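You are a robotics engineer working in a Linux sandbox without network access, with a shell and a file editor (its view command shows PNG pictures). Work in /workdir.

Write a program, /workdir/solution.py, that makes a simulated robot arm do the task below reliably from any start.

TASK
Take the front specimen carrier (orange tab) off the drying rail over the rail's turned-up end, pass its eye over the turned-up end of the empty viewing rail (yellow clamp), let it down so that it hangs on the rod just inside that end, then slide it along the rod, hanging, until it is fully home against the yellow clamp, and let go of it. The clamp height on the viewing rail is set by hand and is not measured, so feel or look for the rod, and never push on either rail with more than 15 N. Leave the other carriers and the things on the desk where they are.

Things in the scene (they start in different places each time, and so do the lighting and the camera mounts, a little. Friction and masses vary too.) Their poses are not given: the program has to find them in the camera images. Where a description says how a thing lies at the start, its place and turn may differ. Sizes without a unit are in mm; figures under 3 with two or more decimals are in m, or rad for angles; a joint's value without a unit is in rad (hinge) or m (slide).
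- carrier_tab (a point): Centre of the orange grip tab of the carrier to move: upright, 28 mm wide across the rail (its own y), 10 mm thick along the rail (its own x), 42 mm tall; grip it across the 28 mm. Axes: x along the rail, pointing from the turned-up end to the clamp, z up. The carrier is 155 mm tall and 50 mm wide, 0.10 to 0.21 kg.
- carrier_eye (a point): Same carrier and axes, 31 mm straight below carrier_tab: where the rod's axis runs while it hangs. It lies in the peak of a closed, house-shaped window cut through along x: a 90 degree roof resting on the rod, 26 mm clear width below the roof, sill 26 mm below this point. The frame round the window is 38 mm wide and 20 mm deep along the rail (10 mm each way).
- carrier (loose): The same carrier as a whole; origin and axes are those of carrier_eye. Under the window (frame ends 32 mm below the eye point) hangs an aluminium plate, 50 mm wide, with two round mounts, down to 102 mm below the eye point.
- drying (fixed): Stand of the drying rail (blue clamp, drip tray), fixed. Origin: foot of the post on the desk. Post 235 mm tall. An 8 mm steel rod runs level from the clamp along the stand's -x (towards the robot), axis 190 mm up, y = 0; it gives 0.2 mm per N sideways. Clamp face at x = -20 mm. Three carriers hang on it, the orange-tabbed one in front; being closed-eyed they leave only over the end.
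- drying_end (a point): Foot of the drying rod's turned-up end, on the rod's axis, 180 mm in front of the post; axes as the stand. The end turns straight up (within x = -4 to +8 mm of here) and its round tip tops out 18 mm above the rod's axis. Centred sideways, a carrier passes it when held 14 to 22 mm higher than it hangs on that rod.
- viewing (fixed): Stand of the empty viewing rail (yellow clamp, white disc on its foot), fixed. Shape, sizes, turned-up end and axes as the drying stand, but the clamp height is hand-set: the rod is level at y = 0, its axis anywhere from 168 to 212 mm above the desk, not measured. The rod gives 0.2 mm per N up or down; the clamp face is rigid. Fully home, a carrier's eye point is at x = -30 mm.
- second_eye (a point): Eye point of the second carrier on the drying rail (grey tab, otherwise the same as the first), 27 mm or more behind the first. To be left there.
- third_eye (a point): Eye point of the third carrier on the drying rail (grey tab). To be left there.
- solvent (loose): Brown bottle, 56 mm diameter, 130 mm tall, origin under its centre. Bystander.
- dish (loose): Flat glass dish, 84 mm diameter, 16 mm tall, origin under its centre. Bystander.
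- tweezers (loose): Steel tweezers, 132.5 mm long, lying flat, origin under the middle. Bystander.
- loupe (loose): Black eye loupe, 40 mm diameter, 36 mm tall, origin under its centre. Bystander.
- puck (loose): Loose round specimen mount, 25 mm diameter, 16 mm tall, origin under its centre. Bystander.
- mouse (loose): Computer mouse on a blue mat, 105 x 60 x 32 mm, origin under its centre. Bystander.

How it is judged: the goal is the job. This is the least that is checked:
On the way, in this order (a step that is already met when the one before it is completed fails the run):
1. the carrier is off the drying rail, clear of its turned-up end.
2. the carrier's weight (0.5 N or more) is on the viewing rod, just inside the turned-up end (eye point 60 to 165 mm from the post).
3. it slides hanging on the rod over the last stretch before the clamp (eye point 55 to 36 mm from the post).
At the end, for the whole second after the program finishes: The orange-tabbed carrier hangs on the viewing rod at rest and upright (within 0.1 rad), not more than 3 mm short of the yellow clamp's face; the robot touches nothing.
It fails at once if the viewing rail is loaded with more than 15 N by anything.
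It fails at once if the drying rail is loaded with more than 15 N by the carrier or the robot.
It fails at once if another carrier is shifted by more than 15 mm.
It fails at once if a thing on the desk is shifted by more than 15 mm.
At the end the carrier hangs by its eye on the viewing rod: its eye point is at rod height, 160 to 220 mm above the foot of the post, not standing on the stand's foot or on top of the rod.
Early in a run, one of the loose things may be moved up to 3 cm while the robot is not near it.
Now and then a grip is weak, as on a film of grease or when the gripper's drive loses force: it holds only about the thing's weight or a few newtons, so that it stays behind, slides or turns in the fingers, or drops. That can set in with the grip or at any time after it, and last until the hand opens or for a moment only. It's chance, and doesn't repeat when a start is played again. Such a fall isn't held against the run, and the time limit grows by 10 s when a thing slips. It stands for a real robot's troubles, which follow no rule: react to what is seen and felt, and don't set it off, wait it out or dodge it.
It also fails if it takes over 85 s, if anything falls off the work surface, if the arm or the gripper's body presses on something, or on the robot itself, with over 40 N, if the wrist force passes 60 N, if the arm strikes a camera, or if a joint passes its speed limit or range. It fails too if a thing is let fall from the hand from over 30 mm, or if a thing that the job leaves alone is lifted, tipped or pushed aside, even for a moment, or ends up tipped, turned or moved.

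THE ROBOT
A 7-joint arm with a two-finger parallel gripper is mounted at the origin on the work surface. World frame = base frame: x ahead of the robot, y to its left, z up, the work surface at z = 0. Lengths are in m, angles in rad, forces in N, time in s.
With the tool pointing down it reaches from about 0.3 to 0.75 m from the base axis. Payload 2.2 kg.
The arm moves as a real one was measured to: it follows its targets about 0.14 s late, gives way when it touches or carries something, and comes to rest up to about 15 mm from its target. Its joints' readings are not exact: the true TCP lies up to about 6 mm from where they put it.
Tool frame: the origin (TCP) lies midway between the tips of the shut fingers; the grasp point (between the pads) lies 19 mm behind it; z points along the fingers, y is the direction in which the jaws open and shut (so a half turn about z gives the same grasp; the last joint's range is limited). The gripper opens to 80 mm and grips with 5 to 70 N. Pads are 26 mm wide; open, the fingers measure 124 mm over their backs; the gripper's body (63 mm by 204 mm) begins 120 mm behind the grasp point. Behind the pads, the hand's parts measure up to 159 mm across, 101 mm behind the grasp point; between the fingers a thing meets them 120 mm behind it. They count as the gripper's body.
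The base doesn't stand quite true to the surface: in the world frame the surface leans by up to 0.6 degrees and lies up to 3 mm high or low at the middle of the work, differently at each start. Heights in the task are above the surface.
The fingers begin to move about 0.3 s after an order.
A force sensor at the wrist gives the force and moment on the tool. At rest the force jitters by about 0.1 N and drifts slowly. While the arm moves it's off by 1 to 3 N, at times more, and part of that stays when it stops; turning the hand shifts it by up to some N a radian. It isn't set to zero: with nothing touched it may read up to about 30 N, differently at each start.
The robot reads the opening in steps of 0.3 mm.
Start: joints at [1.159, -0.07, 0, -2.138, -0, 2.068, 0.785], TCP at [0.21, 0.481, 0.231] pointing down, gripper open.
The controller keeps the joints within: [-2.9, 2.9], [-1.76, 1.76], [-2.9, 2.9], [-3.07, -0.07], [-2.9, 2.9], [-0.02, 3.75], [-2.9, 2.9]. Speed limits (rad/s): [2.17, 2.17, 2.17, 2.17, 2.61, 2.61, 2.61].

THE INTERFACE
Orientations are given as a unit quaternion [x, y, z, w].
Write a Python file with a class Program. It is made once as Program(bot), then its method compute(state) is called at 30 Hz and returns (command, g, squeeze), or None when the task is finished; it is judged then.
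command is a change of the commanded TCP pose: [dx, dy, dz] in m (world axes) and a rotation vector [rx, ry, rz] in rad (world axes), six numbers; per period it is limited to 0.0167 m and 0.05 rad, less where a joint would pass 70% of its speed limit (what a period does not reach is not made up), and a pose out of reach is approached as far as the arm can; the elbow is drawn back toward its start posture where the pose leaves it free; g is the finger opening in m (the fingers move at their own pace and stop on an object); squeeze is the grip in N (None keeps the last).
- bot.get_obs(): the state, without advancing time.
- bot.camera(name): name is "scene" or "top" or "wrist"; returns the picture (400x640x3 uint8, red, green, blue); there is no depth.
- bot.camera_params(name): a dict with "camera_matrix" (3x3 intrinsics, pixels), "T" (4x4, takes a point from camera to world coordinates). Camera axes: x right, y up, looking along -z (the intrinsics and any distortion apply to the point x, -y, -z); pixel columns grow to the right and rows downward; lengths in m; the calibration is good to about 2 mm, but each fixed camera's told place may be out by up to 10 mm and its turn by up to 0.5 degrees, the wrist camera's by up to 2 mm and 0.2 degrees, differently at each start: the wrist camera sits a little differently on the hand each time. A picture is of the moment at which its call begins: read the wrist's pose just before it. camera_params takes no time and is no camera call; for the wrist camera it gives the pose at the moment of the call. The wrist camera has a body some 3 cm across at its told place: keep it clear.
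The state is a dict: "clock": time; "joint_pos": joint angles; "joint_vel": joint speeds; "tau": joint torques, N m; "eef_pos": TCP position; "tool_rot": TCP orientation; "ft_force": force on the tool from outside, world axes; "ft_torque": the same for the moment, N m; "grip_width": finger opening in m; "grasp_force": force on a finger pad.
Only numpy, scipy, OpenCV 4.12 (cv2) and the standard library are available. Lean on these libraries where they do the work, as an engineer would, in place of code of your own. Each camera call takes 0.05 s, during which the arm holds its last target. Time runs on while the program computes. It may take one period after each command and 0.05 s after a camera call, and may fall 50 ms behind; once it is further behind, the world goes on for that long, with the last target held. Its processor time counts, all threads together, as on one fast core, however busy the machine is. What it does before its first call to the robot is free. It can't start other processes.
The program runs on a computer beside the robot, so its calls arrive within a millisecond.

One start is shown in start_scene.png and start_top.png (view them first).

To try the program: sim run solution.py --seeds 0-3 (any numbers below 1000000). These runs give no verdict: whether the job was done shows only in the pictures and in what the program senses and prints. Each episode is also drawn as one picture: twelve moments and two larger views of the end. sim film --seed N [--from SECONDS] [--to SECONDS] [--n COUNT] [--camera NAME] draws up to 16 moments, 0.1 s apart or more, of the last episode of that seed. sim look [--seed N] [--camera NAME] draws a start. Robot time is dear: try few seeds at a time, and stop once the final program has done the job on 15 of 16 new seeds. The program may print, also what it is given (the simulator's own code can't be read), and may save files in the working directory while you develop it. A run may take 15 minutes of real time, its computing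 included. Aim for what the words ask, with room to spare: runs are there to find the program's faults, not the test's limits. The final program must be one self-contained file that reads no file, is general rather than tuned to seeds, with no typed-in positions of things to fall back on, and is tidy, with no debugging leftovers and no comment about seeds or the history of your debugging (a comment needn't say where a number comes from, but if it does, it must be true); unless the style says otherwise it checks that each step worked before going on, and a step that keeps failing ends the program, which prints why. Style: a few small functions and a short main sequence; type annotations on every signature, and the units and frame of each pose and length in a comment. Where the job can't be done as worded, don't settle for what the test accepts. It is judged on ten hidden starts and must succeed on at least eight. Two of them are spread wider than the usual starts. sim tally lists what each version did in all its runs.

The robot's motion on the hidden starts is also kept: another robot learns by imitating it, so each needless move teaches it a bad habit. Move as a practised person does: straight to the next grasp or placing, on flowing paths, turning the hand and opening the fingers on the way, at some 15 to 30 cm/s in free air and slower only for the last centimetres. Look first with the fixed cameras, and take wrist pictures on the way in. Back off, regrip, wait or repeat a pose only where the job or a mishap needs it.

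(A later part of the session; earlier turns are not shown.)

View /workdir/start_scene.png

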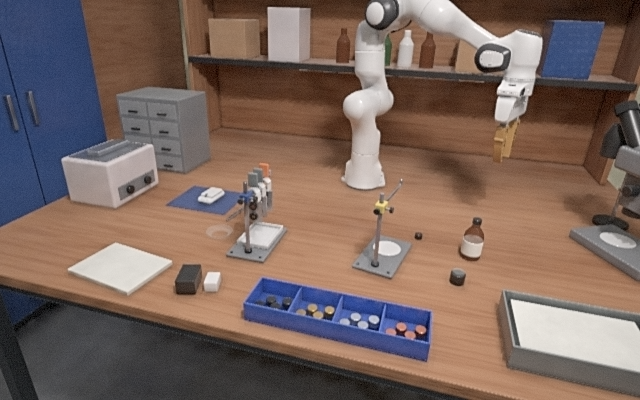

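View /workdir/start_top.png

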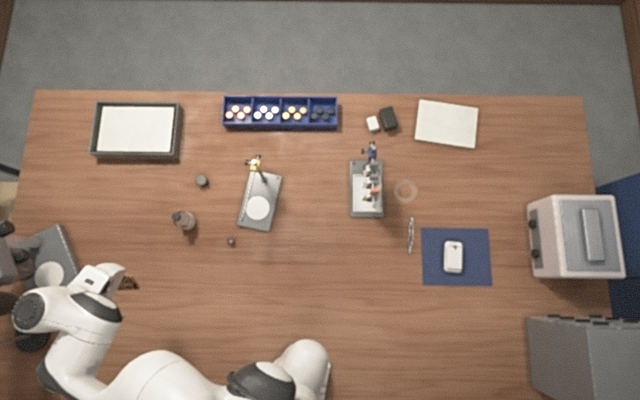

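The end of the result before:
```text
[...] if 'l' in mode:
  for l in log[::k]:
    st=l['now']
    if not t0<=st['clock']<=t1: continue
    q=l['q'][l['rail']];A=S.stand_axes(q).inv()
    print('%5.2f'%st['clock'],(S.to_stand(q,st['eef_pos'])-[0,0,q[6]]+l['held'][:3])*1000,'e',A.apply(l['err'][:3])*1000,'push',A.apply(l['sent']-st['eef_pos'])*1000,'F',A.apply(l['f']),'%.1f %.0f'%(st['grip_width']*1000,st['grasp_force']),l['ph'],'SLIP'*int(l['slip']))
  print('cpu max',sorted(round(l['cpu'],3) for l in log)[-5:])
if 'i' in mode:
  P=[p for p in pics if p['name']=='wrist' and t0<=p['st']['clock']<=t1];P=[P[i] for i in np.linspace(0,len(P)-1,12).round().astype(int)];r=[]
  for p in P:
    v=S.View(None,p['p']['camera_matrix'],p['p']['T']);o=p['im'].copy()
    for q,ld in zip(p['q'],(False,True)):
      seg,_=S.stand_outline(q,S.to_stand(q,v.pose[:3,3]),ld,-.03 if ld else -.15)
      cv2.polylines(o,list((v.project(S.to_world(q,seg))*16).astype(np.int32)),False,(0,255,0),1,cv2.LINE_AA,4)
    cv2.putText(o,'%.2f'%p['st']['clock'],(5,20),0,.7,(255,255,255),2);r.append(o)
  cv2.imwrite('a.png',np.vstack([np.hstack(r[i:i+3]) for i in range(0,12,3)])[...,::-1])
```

```bash
cd /workdir; sed -n 262,520p solution.py
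```

```bash
cd /workdir; python3 show.py 377885 lp 4 20 3 | cut -c1-220; python3 show.py 377885 i 4 20
```

```text
            change = np.linalg.solve(information, slopes.T @ weights @ misses + np.linalg.solve(cov, prior - state))
        state += change
    return state, np.linalg.inv(information), float(np.mean(found & (np.abs(left) < 2.5)))


def carrier_evidence(view: View, project: Callable[[Array], Array], stand: Array) -> Array:
    """How well the orange carrier hanging at each of EYE_XS explains a picture; project takes world m to px."""
    eyes = np.c_[EYE_XS, 0 * EYE_XS, 0 * EYE_XS + stand[HEIGHT]][:, None]
    ys = np.array([-0.032, -0.026, -0.01, -0.005, 0, 0.005, 0.01, 0.026, 0.032])    # on the tab's top and beside it
    spots = np.array([(x, y, TAB_TOP) for x in np.linspace(-0.004, 0.004, 5) for y in ys])
    rgb = np.nan_to_num(view.colours(project(to_world(stand, eyes + spots))))
    orange = np.clip((rgb[..., 0] - rgb[..., 1]) / 80, 0, 1) @ np.where(np.abs(spots[:, 1]) < TAB_Y, 1 / 25, -0.4 / 20)
    outline, kinds = carrier_outline()
    ahead = np.clip((to_stand(stand, view.pose[:3, 3])[X] - EYE_XS) / 0.04, 0, 1)   # the outline holds from that side
    ends = project(to_world(stand, eyes[:, None] + outline)).reshape(-1, 2, 2)
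    strength = edge_strength(view, ends, np.tile(kinds, len(eyes)), np.full(len(ends), 3.0), np.zeros(1))
    return orange + 4 * ahead * np.nan_to_num(strength).clip(0, 0.5).reshape(len(eyes), -1).mean(1)


class Rails:
    """Joint Kalman estimate of both stands and of the time (s) by which a blurred picture trails its pose,
    and the place of the orange carrier while it hangs on one of them."""

    def __init__(self, top: View) -> None:
        self.state = np.r_[find_stands(top).ravel(), 0.008]
        self.stands = self.state[:14].reshape(2, 7)
        self.sightings = [0, 0]
        common = np.diag([0.010, 0.010, 0.004, 0.007, 0.007, 0.01, 0]) ** 2
        own = np.diag([0.004, 0.004, 0.002, 0.003, 0.003, 0.025, 0.0003]) ** 2
        self.cov = np.pad(np.kron(np.ones((2, 2)), common) + np.kron(np.eye(2), own), (0, 1))
        self.cov[7 + HEIGHT, 7 + HEIGHT], self.cov[14, 14] = 0.012 ** 2, 0.01 ** 2
        self.loaded: int | None = DRYING                  # the rail that the carrier hangs on
        self.evidence = 3 * carrier_evidence(top, top.project, self.stands[DRYING]) * (EYE_XS < HOME_X - 0.054)
        self.eased, self.eased_eye_x = self.stands.copy(), self.eye_x

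    @property
    def eye_x(self) -> float:
        """The hanging carrier's x; stand frame, m."""
        return EYE_XS[np.argmax(self.evidence)]

    def carrier_seen(self) -> bool:
        """Whether one place along the rod clearly stands out as the carrier's."""
        return self.evidence.max() - self.evidence[np.abs(EYE_XS - self.eye_x) > 0.004].max() > 0.8

    def height_spread(self) -> float:
        """Standard deviation of the viewing rod's height, m."""
        return float(np.sqrt(self.cov[7 + HEIGHT, 7 + HEIGHT]))

    def ease(self, dt: float) -> None:
        """Let the values that the hand steers by follow the estimate without jumps; dt in s."""
        share = min(1.0, dt / 0.15)
        self.eased += share * (self.stands - self.eased)
        self.eased_eye_x += share * (self.eye_x - self.eased_eye_x)

    def at(self, rail: int, x: float, rise: float = 0.0, y: float = 0.0) -> Array:
        """World point at x along a rod, y beside it and rise above its axis; m."""
        return to_world(self.eased[rail], [x, y, self.eased[rail, HEIGHT] + rise])

    def along(self, rail: int, point: Array) -> Array:
        """A world point as x along a rod, y beside it and rise above its axis; m."""
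        return to_stand(self.stands[rail], point) - [0, 0, self.stands[rail, HEIGHT]]

    def drift(self, distance: float) -> None:
        """Allow for the joint readings' error changing as the hand goes distance m."""
        noise = np.diag([0.003, 0.003, 0.003, 0.006, 0.006, 0.012, 0]) ** 2 * (distance + 0.003)
        self.cov[:14, :14] += np.kron([[1, 0.7], [0.7, 1]], noise)

    def observe(self, rail: int, view: View, earlier: View, interval: float) -> None:
        """Refine by a wrist picture that shows enough of a stand; earlier is the camera interval s before."""
        def project(points: Array, lag: float) -> Array:
            pixels = view.project(points)
            return pixels + (earlier.project(points) - pixels) * lag / interval

        stand, entries = self.stands[rail].copy(), np.r_[7 * rail:7 * rail + 7, 14]
        bare_to = max(self.eye_x - 0.015, END_X + 0.014) if rail == self.loaded else (-0.13, HOME_X)[rail]
        outline, kinds = stand_outline(stand, to_stand(stand, view.pose[:3, 3]), rail == VIEWING, bare_to)
        shown = np.isfinite(view.colours(view.project(to_world(stand, outline)))).all((1, 2))
        if shown.sum() < (14 if sum(self.sightings) else 30):
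            return
        outline, kinds = outline[shown], kinds[shown]
        raised, centres = (kinds == STEEL)[:, None, None] * [0, 0, 1], to_world(stand, outline.mean(1))
        prior, cov = self.state[entries], self.cov[np.ix_(entries, entries)]
        state, new_cov, agreeing = fit_edges(
            view, lambda s: project(to_world(s, outline + raised * (s[HEIGHT] - stand[HEIGHT])), s[7]), kinds,
            project(centres, 2 * max(prior[7], 0.004)) - view.project(centres), prior, cov, (Y, X, Y, HEIGHT))
        if agreeing > 0.5:
            gain = self.cov[:, entries] @ np.linalg.inv(cov)
            self.state += gain @ (state - prior)
            self.cov += gain @ (new_cov - cov) @ gain.T
            self.sightings[rail] += 1
        if rail == self.loaded and self.sightings[rail] and shown.sum() >= 30:
            seen = carrier_evidence(view, lambda points: project(points, self.state[14]), self.stands[rail])
            self.evidence = 0.7 * self.evidence + seen


def fit_held(view: View, hand: Pose, prior: Array, spread: Array) -> tuple[Array, float]:
    """The held carrier's eye point (hand frame, m) and pitch (rad), and the share of its edges that agree."""
    outline, kinds = carrier_outline()

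    def model(held: Array) -> Array:
        points = outline @ Rotation.from_euler("y", held[3]).as_matrix().T + held[:3]
        return view.project(points @ hand[1].as_matrix().T + hand[0])

    held, _, agreeing = fit_edges(view, model, kinds, np.zeros((len(kinds), 2)), prior, np.diag(spread ** 2), (Z, Y, X))
    return held, agreeing


# ---------------------------------------------------------------------------------------- moving

def capped(change: Array, length: float, angle: float) -> Array:
    """A pose change (m, rad) with its shift held to length and its turn to angle."""
    sizes = np.linalg.norm(change.reshape(2, 3), axis=1) + 1e-12
    return change * np.repeat(np.minimum(1, [length, angle] / sizes), 3)


def offset(pose: Pose, base: Pose) -> Array:
    """The shift (m) and rotation vector (rad) that take base to pose; world axes."""
    return np.r_[pose[0] - base[0], (pose[1] * base[1].inv()).as_rotvec()]


def moved_by(pose: Pose, change: Array) -> Pose:
    """The pose after a shift (m) and a rotation vector (rad); world axes."""
    return pose[0] + change[:3], Rotation.from_rotvec(change[3:]) * pose[1]


class Arm:
    """Steers the hand along paths, trimming away the arm's friction and sag. Poses: hand in world, m."""

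    def __init__(self, state: dict) -> None:
        self.state, self.dt = state, 1 / 30
        self.sent = self.pose                             # the commanded pose
        self.trim, self.error = np.zeros(6), np.zeros(6)  # m and rad
        self.opening = OPEN
        self.forces = deque([state["ft_force"]], maxlen=4)
        self.zero = state["ft_force"]
        self.aim_here()

    @property
    def pose(self) -> Pose:
        return self.state["eef_pos"], Rotation.from_quat(self.state["tool_rot"]) * HAND_DOWN.inv()

    @property
    def force(self) -> Array:
        """Smoothed force from outside, less the zero; world axes, N."""
        return np.mean(self.forces, 0) - self.zero

    def read(self, state: dict) -> None:
        self.dt = float(np.clip(state["clock"] - self.state["clock"], 1 / 30, 0.12))
        self.state = state
        self.forces.append(state["ft_force"])

    def aim_here(self) -> None:
        """Give up the present aim for the pose that the hand is in."""
        self.aim = self.last_aim = self.pose
        self.speed, self.lags, self.error = 0.0, np.zeros((2, 6)), np.zeros(6)
        self.soft = np.zeros((3, 3))                      # projects on the directions steered by force
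        self.wanted = np.zeros(3)                         # the force to feel in those; world axes, N

    def order(self) -> Order:
        """One period's order: PID on how far the hand is from where the aim should have brought it."""
        move, self.last_aim = offset(self.aim, self.last_aim), self.aim
        fade = self.dt / 0.065                            # the arm trails its aim like two such lags
        self.lags = np.exp(-fade) * np.array([[1, 0], [fade, 1]]) @ self.lags + move
        error = offset(self.aim, self.pose) - self.lags[1]
        error = capped(np.r_[error[:3] - self.soft @ error[:3], error[3:]], 0.005, 0.03)
        rate, self.error = (error - self.error) / self.dt, error
        self.trim += self.dt * np.repeat([6.0, 1.3], 3) * error / (1 + (self.speed / 0.12) ** 2)
        self.trim[:3] += self.dt * 0.004 * self.soft @ (self.force - self.wanted)
        self.trim = capped(self.trim, 0.018, 0.04)
        push = self.trim + np.repeat([1.0, 0.2], 3) * error + np.repeat([0.07, 0], 3) * rate + 0.025 * move / self.dt
        step = capped(offset(moved_by(self.aim, push), self.sent), 0.0165, 0.049)
        self.sent = moved_by(self.sent, step)
        return step, self.opening, SQUEEZE

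    def travel(self, points: Callable[[], list[Array]], axes: Callable[[], Rotation], speed: float,
               end_speed: float = 0.0, stop: Callable[[], bool] = lambda: False) -> Steps:
        """Follow the Bezier curve from the aim through points() (world, m; they may shift on the way) while
        turning to axes(); speeds in m/s. Returns whether stop() cut it short."""
        (start, start_axes), done = self.aim, 0.0
        while done < 1:
            if stop():
                return True
            curve = BPoly(np.array([start, *points()])[:, None], [0, 1])(np.linspace(0, 1, 80))
            run = np.r_[0, np.linalg.norm(np.diff(curve, axis=0), axis=1).cumsum()] + 1e-9
            braking = np.sqrt(end_speed ** 2 + 2 * 0.25 * run[-1] * (1 - done))
            self.speed = max(min(speed, braking, self.speed + 0.5 * self.dt), 0.01)
            done = min(1.0, done + self.speed * self.dt / run[-1])
            turn = done * done * (3 - 2 * done) * (axes() * start_axes.inv()).as_rotvec()
            self.aim = (np.array([np.interp(done * run[-1], run, axis) for axis in curve.T]),
                        Rotation.from_rotvec(turn) * start_axes)
            yield self.order()
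        return False

    def hold(self, until: Callable[[], bool], limit: float) -> Steps:
        """Stay at the aim until the condition is met, for at most limit s. Returns whether it was."""
        end = self.state["clock"] + limit
        while not until() and self.state["clock"] < end:
            self.speed = 0.0
            yield self.order()
        return until()


# ---------------------------------------------------------------------------------------- the job

class Program:
    def __init__(self, bot: Any) -> None:
        self.bot, self.rails = bot, Rails(take_view(bot, "top"))
        self.arm = Arm(bot.get_obs())
        self.rail = DRYING                                # the rail that the hand works at
        self.watched = [DRYING, VIEWING]                  # the stands to measure in wrist pictures
        self.held: Array | None = None                    # the gripped carrier: eye point (hand frame, m), pitch
        self.new_grip = self.slipped = False
        self.next_look, self.looked_from = 0.0, self.arm.pose[0]
        self.camera, self.camera_time = bot.camera_params("wrist")["T"], self.arm.state["clock"] - 1 / 30
        self.steps = self.main()

    def compute(self, state: dict) -> Order | None:
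        if state["clock"] >= self.next_look:
            self.look(state)
            state = self.bot.get_obs()
        self.camera, self.camera_time = self.bot.camera_params("wrist")["T"], state["clock"]
        self.arm.read(state)
        self.rails.ease(self.arm.dt)
        self.slipped |= self.held is not None and state["grasp_force"] < 0.5 * SQUEEZE
        try:
            return next(self.steps, None)
        except Failure as failure:
            print("Stopped:", failure)
            return None

    def main(self) -> Steps:
        yield from self.fly_in()
        for _ in range(TRIES):
            gripped = yield from self.grip()
            if gripped and self.rail == DRYING and (yield from self.take_off()):
                yield from self.carry_over()
                yield from self.thread()
                yield from self.let_down(INSIDE_X + 0.012)
            at_clamp = gripped and self.rail == VIEWING and (yield from self.slide_home())
            yield from self.let_go()
            if at_clamp:
                yield from self.withdraw()
            yield from self.find_carrier()
            if at_clamp and self.rails.eye_x > HOME_X - 0.0025:
                print("The carrier hangs against the yellow clamp.")
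                return
            print("The grip was weak or the carrier was held back; gripping again.")
        raise Failure(f"the carrier is not home after {TRIES} grips")

    # -- what is seen and felt

    def look(self, state: dict) -> None:
        """Take a wrist picture; measure the held carrier and the watched stands in it."""
        self.next_look = state["clock"] + 0.24
        hand = state["eef_pos"], Rotation.from_quat(state["tool_rot"]) * HAND_DOWN.inv()
        view = take_view(self.bot, "wrist")
        if self.held is not None:
            self.watch_carrier(view, hand)
        hide_fingers(view, hand, state["grip_width"])
```

```text
4.17 [10, 12] tip[ 469.2  163.6  195.7] | tip[ 426.9  -73.3  208.1] | sd 0.5 lag 1 ex -139.0 ev 5.6 [   1.3   -0.0  -13.9    1.0] take_off travel
4.42 [10, 13] tip[ 469.1  163.6  195.7] | tip[ 426.8  -73.3  208.1] | sd 0.5 lag 1 ex -139.0 ev 5.6 [   1.3   -0.0  -13.9    1.0] take_off travel
4.67 [10, 14] tip[ 469.1  163.6  195.7] | tip[ 426.8  -73.3  208.0] | sd 0.5 lag 1 ex -139.0 ev 5.6 [   1.3   -0.0  -13.9    1.0] take_off travel
4.92 [10, 15] tip[ 469.0  163.6  195.7] | tip[ 426.7  -73.3  208.0] | sd 0.5 lag 1 ex -139.0 ev 5.6 [   1.3   -0.0  -13.9    1.0] take_off travel
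5.17 [10, 16] tip[ 468.9  163.7  195.6] | tip[ 426.5  -73.2  207.9] | sd 0.5 lag 0 ex -139.0 ev 5.6 [   1.3   -0.0  -13.9    1.0] take_off let_down
5.42 [10, 17] tip[ 468.9  163.7  195.6] | tip[ 426.5  -73.2  207.8] | sd 0.5 lag 0 ex -139.0 ev 5.6 [   1.3   -0.0  -13.9    1.0] take_off let_down
5.67 [10, 18] tip[ 469.0  163.7  195.6] | tip[ 426.7  -73.2  207.8] | sd 0.5 lag 0 ex -139.0 ev 5.6 [   1.3   -0.0  -13.9    1.0] take_off let_down
5.92 [10, 19] tip[ 469.1  163.6  195.6] | tip[ 426.9  -73.3  207.8] | sd 0.4 lag 0 ex -139.0 ev 5.6 [   1.3   -0.0  -13.9    1.0] take_off let_down
6.17 [10, 20] tip[ 469.1  163.6  195.6] | tip[ 426.9  -73.3  207.8] | sd 0.4 lag 0 ex -139.0 ev 5.6 [   1.3   -0.0  -13.9    1.0] take_off let_down
6.42 [10, 21] tip[ 469.2  163.6  195.5] | tip[ 426.9  -73.3  207.8] | sd 0.4 lag 0 ex -139.0 ev 5.6 [   1.3   -0.0  -13.9    1.0] take_off let_down
6.67 [10, 22] tip[ 469.2  163.7  195.5] | tip[ 426.9  -73.3  207.7] | sd 0.4 lag 0 ex -139.0 ev 5.6 [   1.3   -0.0  -13.9    1.0] take_off let_down
6.92 [10, 23] tip[ 469.1  163.7  195.5] | tip[ 426.9  -73.2  207.7] | sd 0.4 lag 0 ex -139.0 ev 5.6 [   0.0    0.0    0.0    0.0] let_go hold
7.17 [10, 24] tip[ 469.1  163.7  195.5] | tip[ 426.9  -73.2  207.7] | sd 0.4 lag 0 ex -166.0 ev -0.0 [   0.0    0.0    0.0    0.0] find_carrier hold
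7.42 [11, 24] tip[ 469.1  163.7  195.8] | tip[ 426.9  -73.2  207.8] | sd 0.4 lag 0 ex -139.5 ev 0.7 [   0.0    0.0    0.0    0.0] find_carrier hold
7.67 [12, 24] tip[ 469.2  163.7  196.0] | tip[ 426.9  -73.2  207.8] | sd 0.4 lag 0 ex -139.5 ev 1.1 [   0.0    0.0    0.0    0.0] find_carrier hold
7.92 [13, 24] tip[ 469.2  163.6  196.1] | tip[ 426.9  -73.2  207.8] | sd 0.4 lag 0 ex -139.5 ev 1.5 [   0.0    0.0    0.0    0.0] find_carrier hold
8.18 [14, 24] tip[ 469.2  163.6  196.1] | tip[ 426.9  -73.2  207.8] | sd 0.4 lag 0 ex -139.5 ev 1.7 [   0.0    0.0    0.0    0.0] find_carrier hold
8.43 [15, 24] tip[ 469.3  163.6  196.2] | tip[ 426.9  -73.2  207.8] | sd 0.4 lag 0 ex -139.5 ev 1.9 [   0.0    0.0    0.0    0.0] find_carrier hold
8.68 [16, 24] tip[ 469.3  163.6  196.2] | tip[ 426.9  -73.2  207.8] | sd 0.4 lag 0 ex -139.5 ev 2.0 [   0.0    0.0    0.0    0.0] find_carrier hold
8.93 [17, 24] tip[ 469.3  163.6  196.3] | tip[ 426.9  -73.2  207.8] | sd 0.4 lag 0 ex -139.5 ev 2.1 [   0.0    0.0    0.0    0.0] find_carrier hold
9.18 [18, 24] tip[ 469.3  163.7  196.3] | tip[ 426.9  -73.2  207.8] | sd 0.4 lag 0 ex -140.0 ev 2.1 [   0.0    0.0    0.0    0.0] find_carrier hold
9.43 [19, 24] tip[ 469.3  163.7  196.4] | tip[ 426.9  -73.2  207.8] | sd 0.4 lag 0 ex -140.0 ev 2.2 [   0.0    0.0    0.0    0.0] find_carrier hold
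9.68 [20, 24] tip[ 469.4  163.7  196.4] | tip[ 426.9  -73.2  207.8] | sd 0.4 lag 0 ex -140.0 ev 2.2 [   0.0    0.0    0.0    0.0] find_carrier hold
9.93 [21, 24] tip[ 469.4  163.7  196.4] | tip[ 426.9  -73.2  207.8] | sd 0.4 lag 0 ex -140.0 ev 2.2 [   0.0    0.0    0.0    0.0] find_carrier hold
10.18 [22, 24] tip[ 469.4  163.7  196.4] | tip[ 426.9  -73.2  207.8] | sd 0.4 lag 0 ex -140.0 ev 2.3 [   0.0    0.0    0.0    0.0] 
 4.08 [-138.9   -0.0    0.0] e [  -0.3   -0.2    2.9] push [  -1.5    1.6   17.8] F [  -0.0    0.2    0.8] 25.6 40 take_off travel 
 4.22 [-138.4    0.1    3.5] e [  -0.7   -0.2    4.9] push [  -5.3    1.4   24.3] F [   0.0   -0.0   -0.4] 25.6 40 take_off travel 
 4.33 [-138.9    0.3    9.3] e [  -1.8   -0.3    4.6] push [ -12.9    0.8   20.9] F [   0.5   -0.0   -0.7] 25.6 40 take_off travel 
 4.47 [-143.1    1.1   18.2] e [  -2.7   -1.1   -0.6] push [ -15.5   -1.9    5.0] F [   0.6   -0.2   -0.2] 25.6 40 take_off travel 
 4.58 [-146.3    1.5   20.6] e [  -3.4   -1.5   -2.4] push [ -23.2   -2.8    2.8] F [   0.5    0.1    0.7] 25.6 40 take_off travel 
 4.72 [-157.7    0.9   17.4] e [  -1.0   -0.9    1.0] push [ -20.9   -2.0   11.0] F [   0.9    0.1    0.1] 25.6 40 take_off travel 
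 4.83 [-164.8    1.3   17.5] e [  -1.4   -1.3    1.0] push [ -25.0   -3.9    9.1] F [   0.5    0.1   -0.5] 25.6 40 take_off travel 
 4.97 [-177.8    1.4   18.8] e [  -0.2   -1.5   -0.3] push [ -20.9   -4.7    6.7] F [   0.7    0.2   -0.2] 25.6 40 take_off travel 
 5.08 [-186.8    1.1   19.3] e [   2.9    0.1   -0.1] push [   7.6   -1.6    7.1] F [  -0.2    0.1   -0.5] 27.8 2 take_off let_down SLIP
 5.22 [-186.9   -0.1   22.4] e [   4.3    0.8   -2.4] push [  13.9    0.5   -1.2] F [  -1.0    0.3    0.1] 29.5 0 take_off let_down SLIP
 5.33 [-184.2   -1.4   22.9] e [   4.1    1.3   -2.5] push [  18.5    2.5   -3.1] F [   0.0    0.0    1.6] 29.5 0 take_off let_down SLIP
 5.47 [-176.4   -1.6   20.8] e [   4.2    1.4   -2.4] push [  20.4    3.5   -6.5] F [  -0.3   -0.2    1.3] 29.5 0 take_off let_down SLIP
 5.58 [-170.3   -1.1   17.6] e [   4.2    1.3   -2.3] push [  19.4    3.2   -8.7] F [  -0.1   -0.1    1.3] 29.5 0 take_off let_down SLIP
 5.72 [-161.5   -0.1    9.8] e [   0.7    0.2    0.3] push [   8.2    1.2   -4.4] F [   0.2    0.1    1.1] 29.5 0 take_off let_down SLIP
 5.83 [-159.2   -0.1    4.4] e [   0.2    0.2    1.6] push [   7.0    1.7    0.8] F [   0.7   -0.1    1.0] 29.5 0 take_off let_down SLIP
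 5.97 [-158.4   -0.0    1.1] e [   0.1    0.1    0.6] push [   6.1    1.5   -0.1] F [   0.3   -0.2    0.9] 29.5 0 take_off let_down SLIP
 6.08 [-157.9    0.1    0.8] e [  -0.3   -0.1   -1.3] push [   4.7    1.3   -4.7] F [   0.2    0.1    1.1] 29.5 0 take_off let_down SLIP
 6.22 [-156.4    0.3   -1.3] e [  -1.7   -0.3   -2.3] push [   0.6    0.7   -7.1] F [  -0.1   -0.1    1.6] 29.5 0 take_off let_down SLIP
 6.33 [-156.0    0.3   -4.0] e [  -2.1   -0.3   -1.5] push [  -0.7    0.5   -5.0] F [   0.3   -0.2    1.4] 29.5 0 take_off let_down SLIP
 6.47 [-157.0    0.1   -7.7] e [  -1.0   -0.1    0.2] push [   0.7    0.8    0.4] F [   0.4   -0.1    1.0] 29.5 0 take_off let_down SLIP
 6.58 [-157.2    0.1   -8.0] e [  -0.8   -0.1    0.2] push [  -0.0    0.8   -0.1] F [   0.1   -0.2    1.2] 29.5 0 take_off let_down SLIP
 6.72 [-157.1    0.0   -8.0] e [  -0.9   -0.0    0.0] push [  -1.1    0.8   -0.0] F [   0.2   -0.2    1.3] 29.5 0 take_off let_down SLIP
 6.83 [-158.5    0.1    5.9] e [   0.0   -0.1    0.0] push [   0.1   -0.3    0.0] F [   0.2   -0.2    1.3] 29.5 0 let_go hold SLIP
 6.97 [-158.7    0.8    5.9] e [   0.2   -0.7    0.0] push [   0.7   -2.3    0.0] F [   0.3   -0.1    1.3] 29.5 0 let_go hold SLIP
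 7.08 [-158.6    0.6    5.9] e [   0.2   -0.6    0.0] push [   0.6   -1.8    0.0] F [   0.3   -0.0    1.3] 29.8 0 let_go hold SLIP
 7.22 [-158.4    0.0    5.9] e [   0.0    0.0    0.0] push [   0.3   -0.8   -0.0] F [   0.3    0.0    1.3] 42.0 0 find_carrier hold SLIP
 7.33 [-158.4    0.0    5.9] e [   0.0    0.0   -0.0] push [   0.4   -1.1   -0.0] F [   0.4    0.0    1.4] 51.7 0 find_carrier hold SLIP
 7.47 [-158.4    0.1    5.6] e [   0.0   -0.1   -0.0] push [   0.4   -1.2   -0.0] F [   0.4    0.1    1.5] 55.9 0 find_carrier hold SLIP
 7.58 [-158.4   -0.0    5.6] e [   0.0    0.0   -0.0] push [   0.4   -0.9   -0.1] F [   0.3    0.1    1.4] 55.9 0 find_carrier hold SLIP
 7.72 [-158.5   -0.0    5.4] e [  -0.0    0.1   -0.0] push [   0.3   -0.8   -0.1] F [   0.2    0.1    1.4] 55.9 0 find_carrier hold SLIP
 7.83 [-158.5   -0.0    5.5] e [  -0.0    0.1   -0.0] push [   0.3   -0.8   -0.1] F [   0.2   -0.1    1.2] 55.9 0 find_carrier hold SLIP
 7.97 [-158.5   -0.0    5.4] e [  -0.0    0.1   -0.0] push [   0.3   -0.7   -0.2] F [   0.3   -0.1    1.4] 55.9 0 find_carrier hold SLIP
 8.07 [-158.5   -0.0    5.4] e [  -0.0    0.1   -0.0] push [   0.3   -0.6   -0.2] F [   0.2   -0.1    1.5] 55.9 0 find_carrier hold SLIP
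 8.22 [-158.5   -0.0    5.3] e [  -0.0    0.1   -0.0] push [   0.3   -0.5   -0.2] F [   0.2    0.0    1.5] 55.9 0 find_carrier hold SLIP
 8.32 [-158.5   -0.0    5.3] e [  -0.0    0.1   -0.0] push [   0.3   -0.4   -0.3] F [   0.2    0.0    1.5] 55.9 0 find_carrier hold SLIP
 8.47 [-158.5   -0.0    5.3] e [  -0.0    0.1   -0.1] push [   0.2   -0.3   -0.3] F [   0.2   -0.0    1.4] 55.9 0 find_carrier hold SLIP
 8.57 [-158.5   -0.0    5.3] e [  -0.0    0.1   -0.1] push [   0.2   -0.2   -0.4] F [   0.2    0.0    1.4] 55.9 0 find_carrier hold SLIP
 8.72 [-158.6   -0.0    5.2] e [  -0.0    0.1   -0.1] push [   0.2   -0.1   -0.4] F [   0.3   -0.1    1.4] 55.9 0 find_carrier hold SLIP
 8.82 [-158.6   -0.1    5.2] e [  -0.0    0.1   -0.1] push [   0.2   -0.0   -0.5] F [   0.2   -0.0    1.4] 55.9 0 find_carrier hold SLIP
 8.97 [-158.6   -0.0    5.2] e [  -0.0    0.1   -0.1] push [   0.1    0.1   -0.6] F [   0.2   -0.0    1.5] 55.9 0 find_carrier hold SLIP
 9.07 [-158.6   -0.0    5.2] e [  -0.0    0.1   -0.1] push [   0.1    0.2   -0.6] F [   0.2    0.0    1.4] 55.9 0 find_carrier hold SLIP
 9.22 [-158.6   -0.1    5.2] e [  -0.0    0.1   -0.1] push [   0.1    0.3   -0.7] F [   0.2    0.0    1.4] 55.9 0 find_carrier hold SLIP
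 9.32 [-158.6   -0.1    5.2] e [  -0.0    0.1   -0.1] push [   0.0    0.4   -0.7] F [   0.3    0.0    1.3] 55.9 0 find_carrier hold SLIP
 9.47 [-158.6   -0.1    5.1] e [  -0.0    0.1   -0.1] push [   0.0    0.6   -0.8] F [   0.3   -0.0    1.4] 55.9 0 find_carrier hold SLIP
 9.57 [-158.6   -0.1    5.1] e [  -0.0    0.2   -0.1] push [  -0.0    0.7   -0.8] F [   0.3   -0.1    1.4] 55.9 0 find_carrier hold SLIP
 9.72 [-158.6   -0.1    5.1] e [  -0.0    0.2   -0.0] push [  -0.0    0.8   -0.8] F [   0.2   -0.1    1.4] 55.9 0 find_carrier hold SLIP
 9.82 [-158.6   -0.1    5.0] e [  -0.0    0.2   -0.0] push [  -0.0    0.9   -0.8] F [   0.2   -0.1    1.3] 55.9 0 find_carrier hold SLIP
 9.97 [-158.7   -0.1    5.0] e [  -0.0    0.2   -0.0] push [  -0.1    1.1   -0.8] F [   0.3   -0.1    1.4] 55.9 0 find_carrier hold SLIP
10.07 [-158.6   -0.1    5.0] e [  -0.0    0.2   -0.0] push [  -0.1    1.2   -0.8] F [   0.3   -0.2    1.3] 55.9 0 find_carrier hold SLIP
10.22 [-158.7   -0.1    5.0] e [  -0.0    0.2   -0.0] push [  -0.1    1.2   -0.8] F [   0.2   -0.2    1.4] 55.9 0  SLIP
cpu max [0.025, 0.025, 0.026, 0.029, 0.03]
```

View /workdir/a.png

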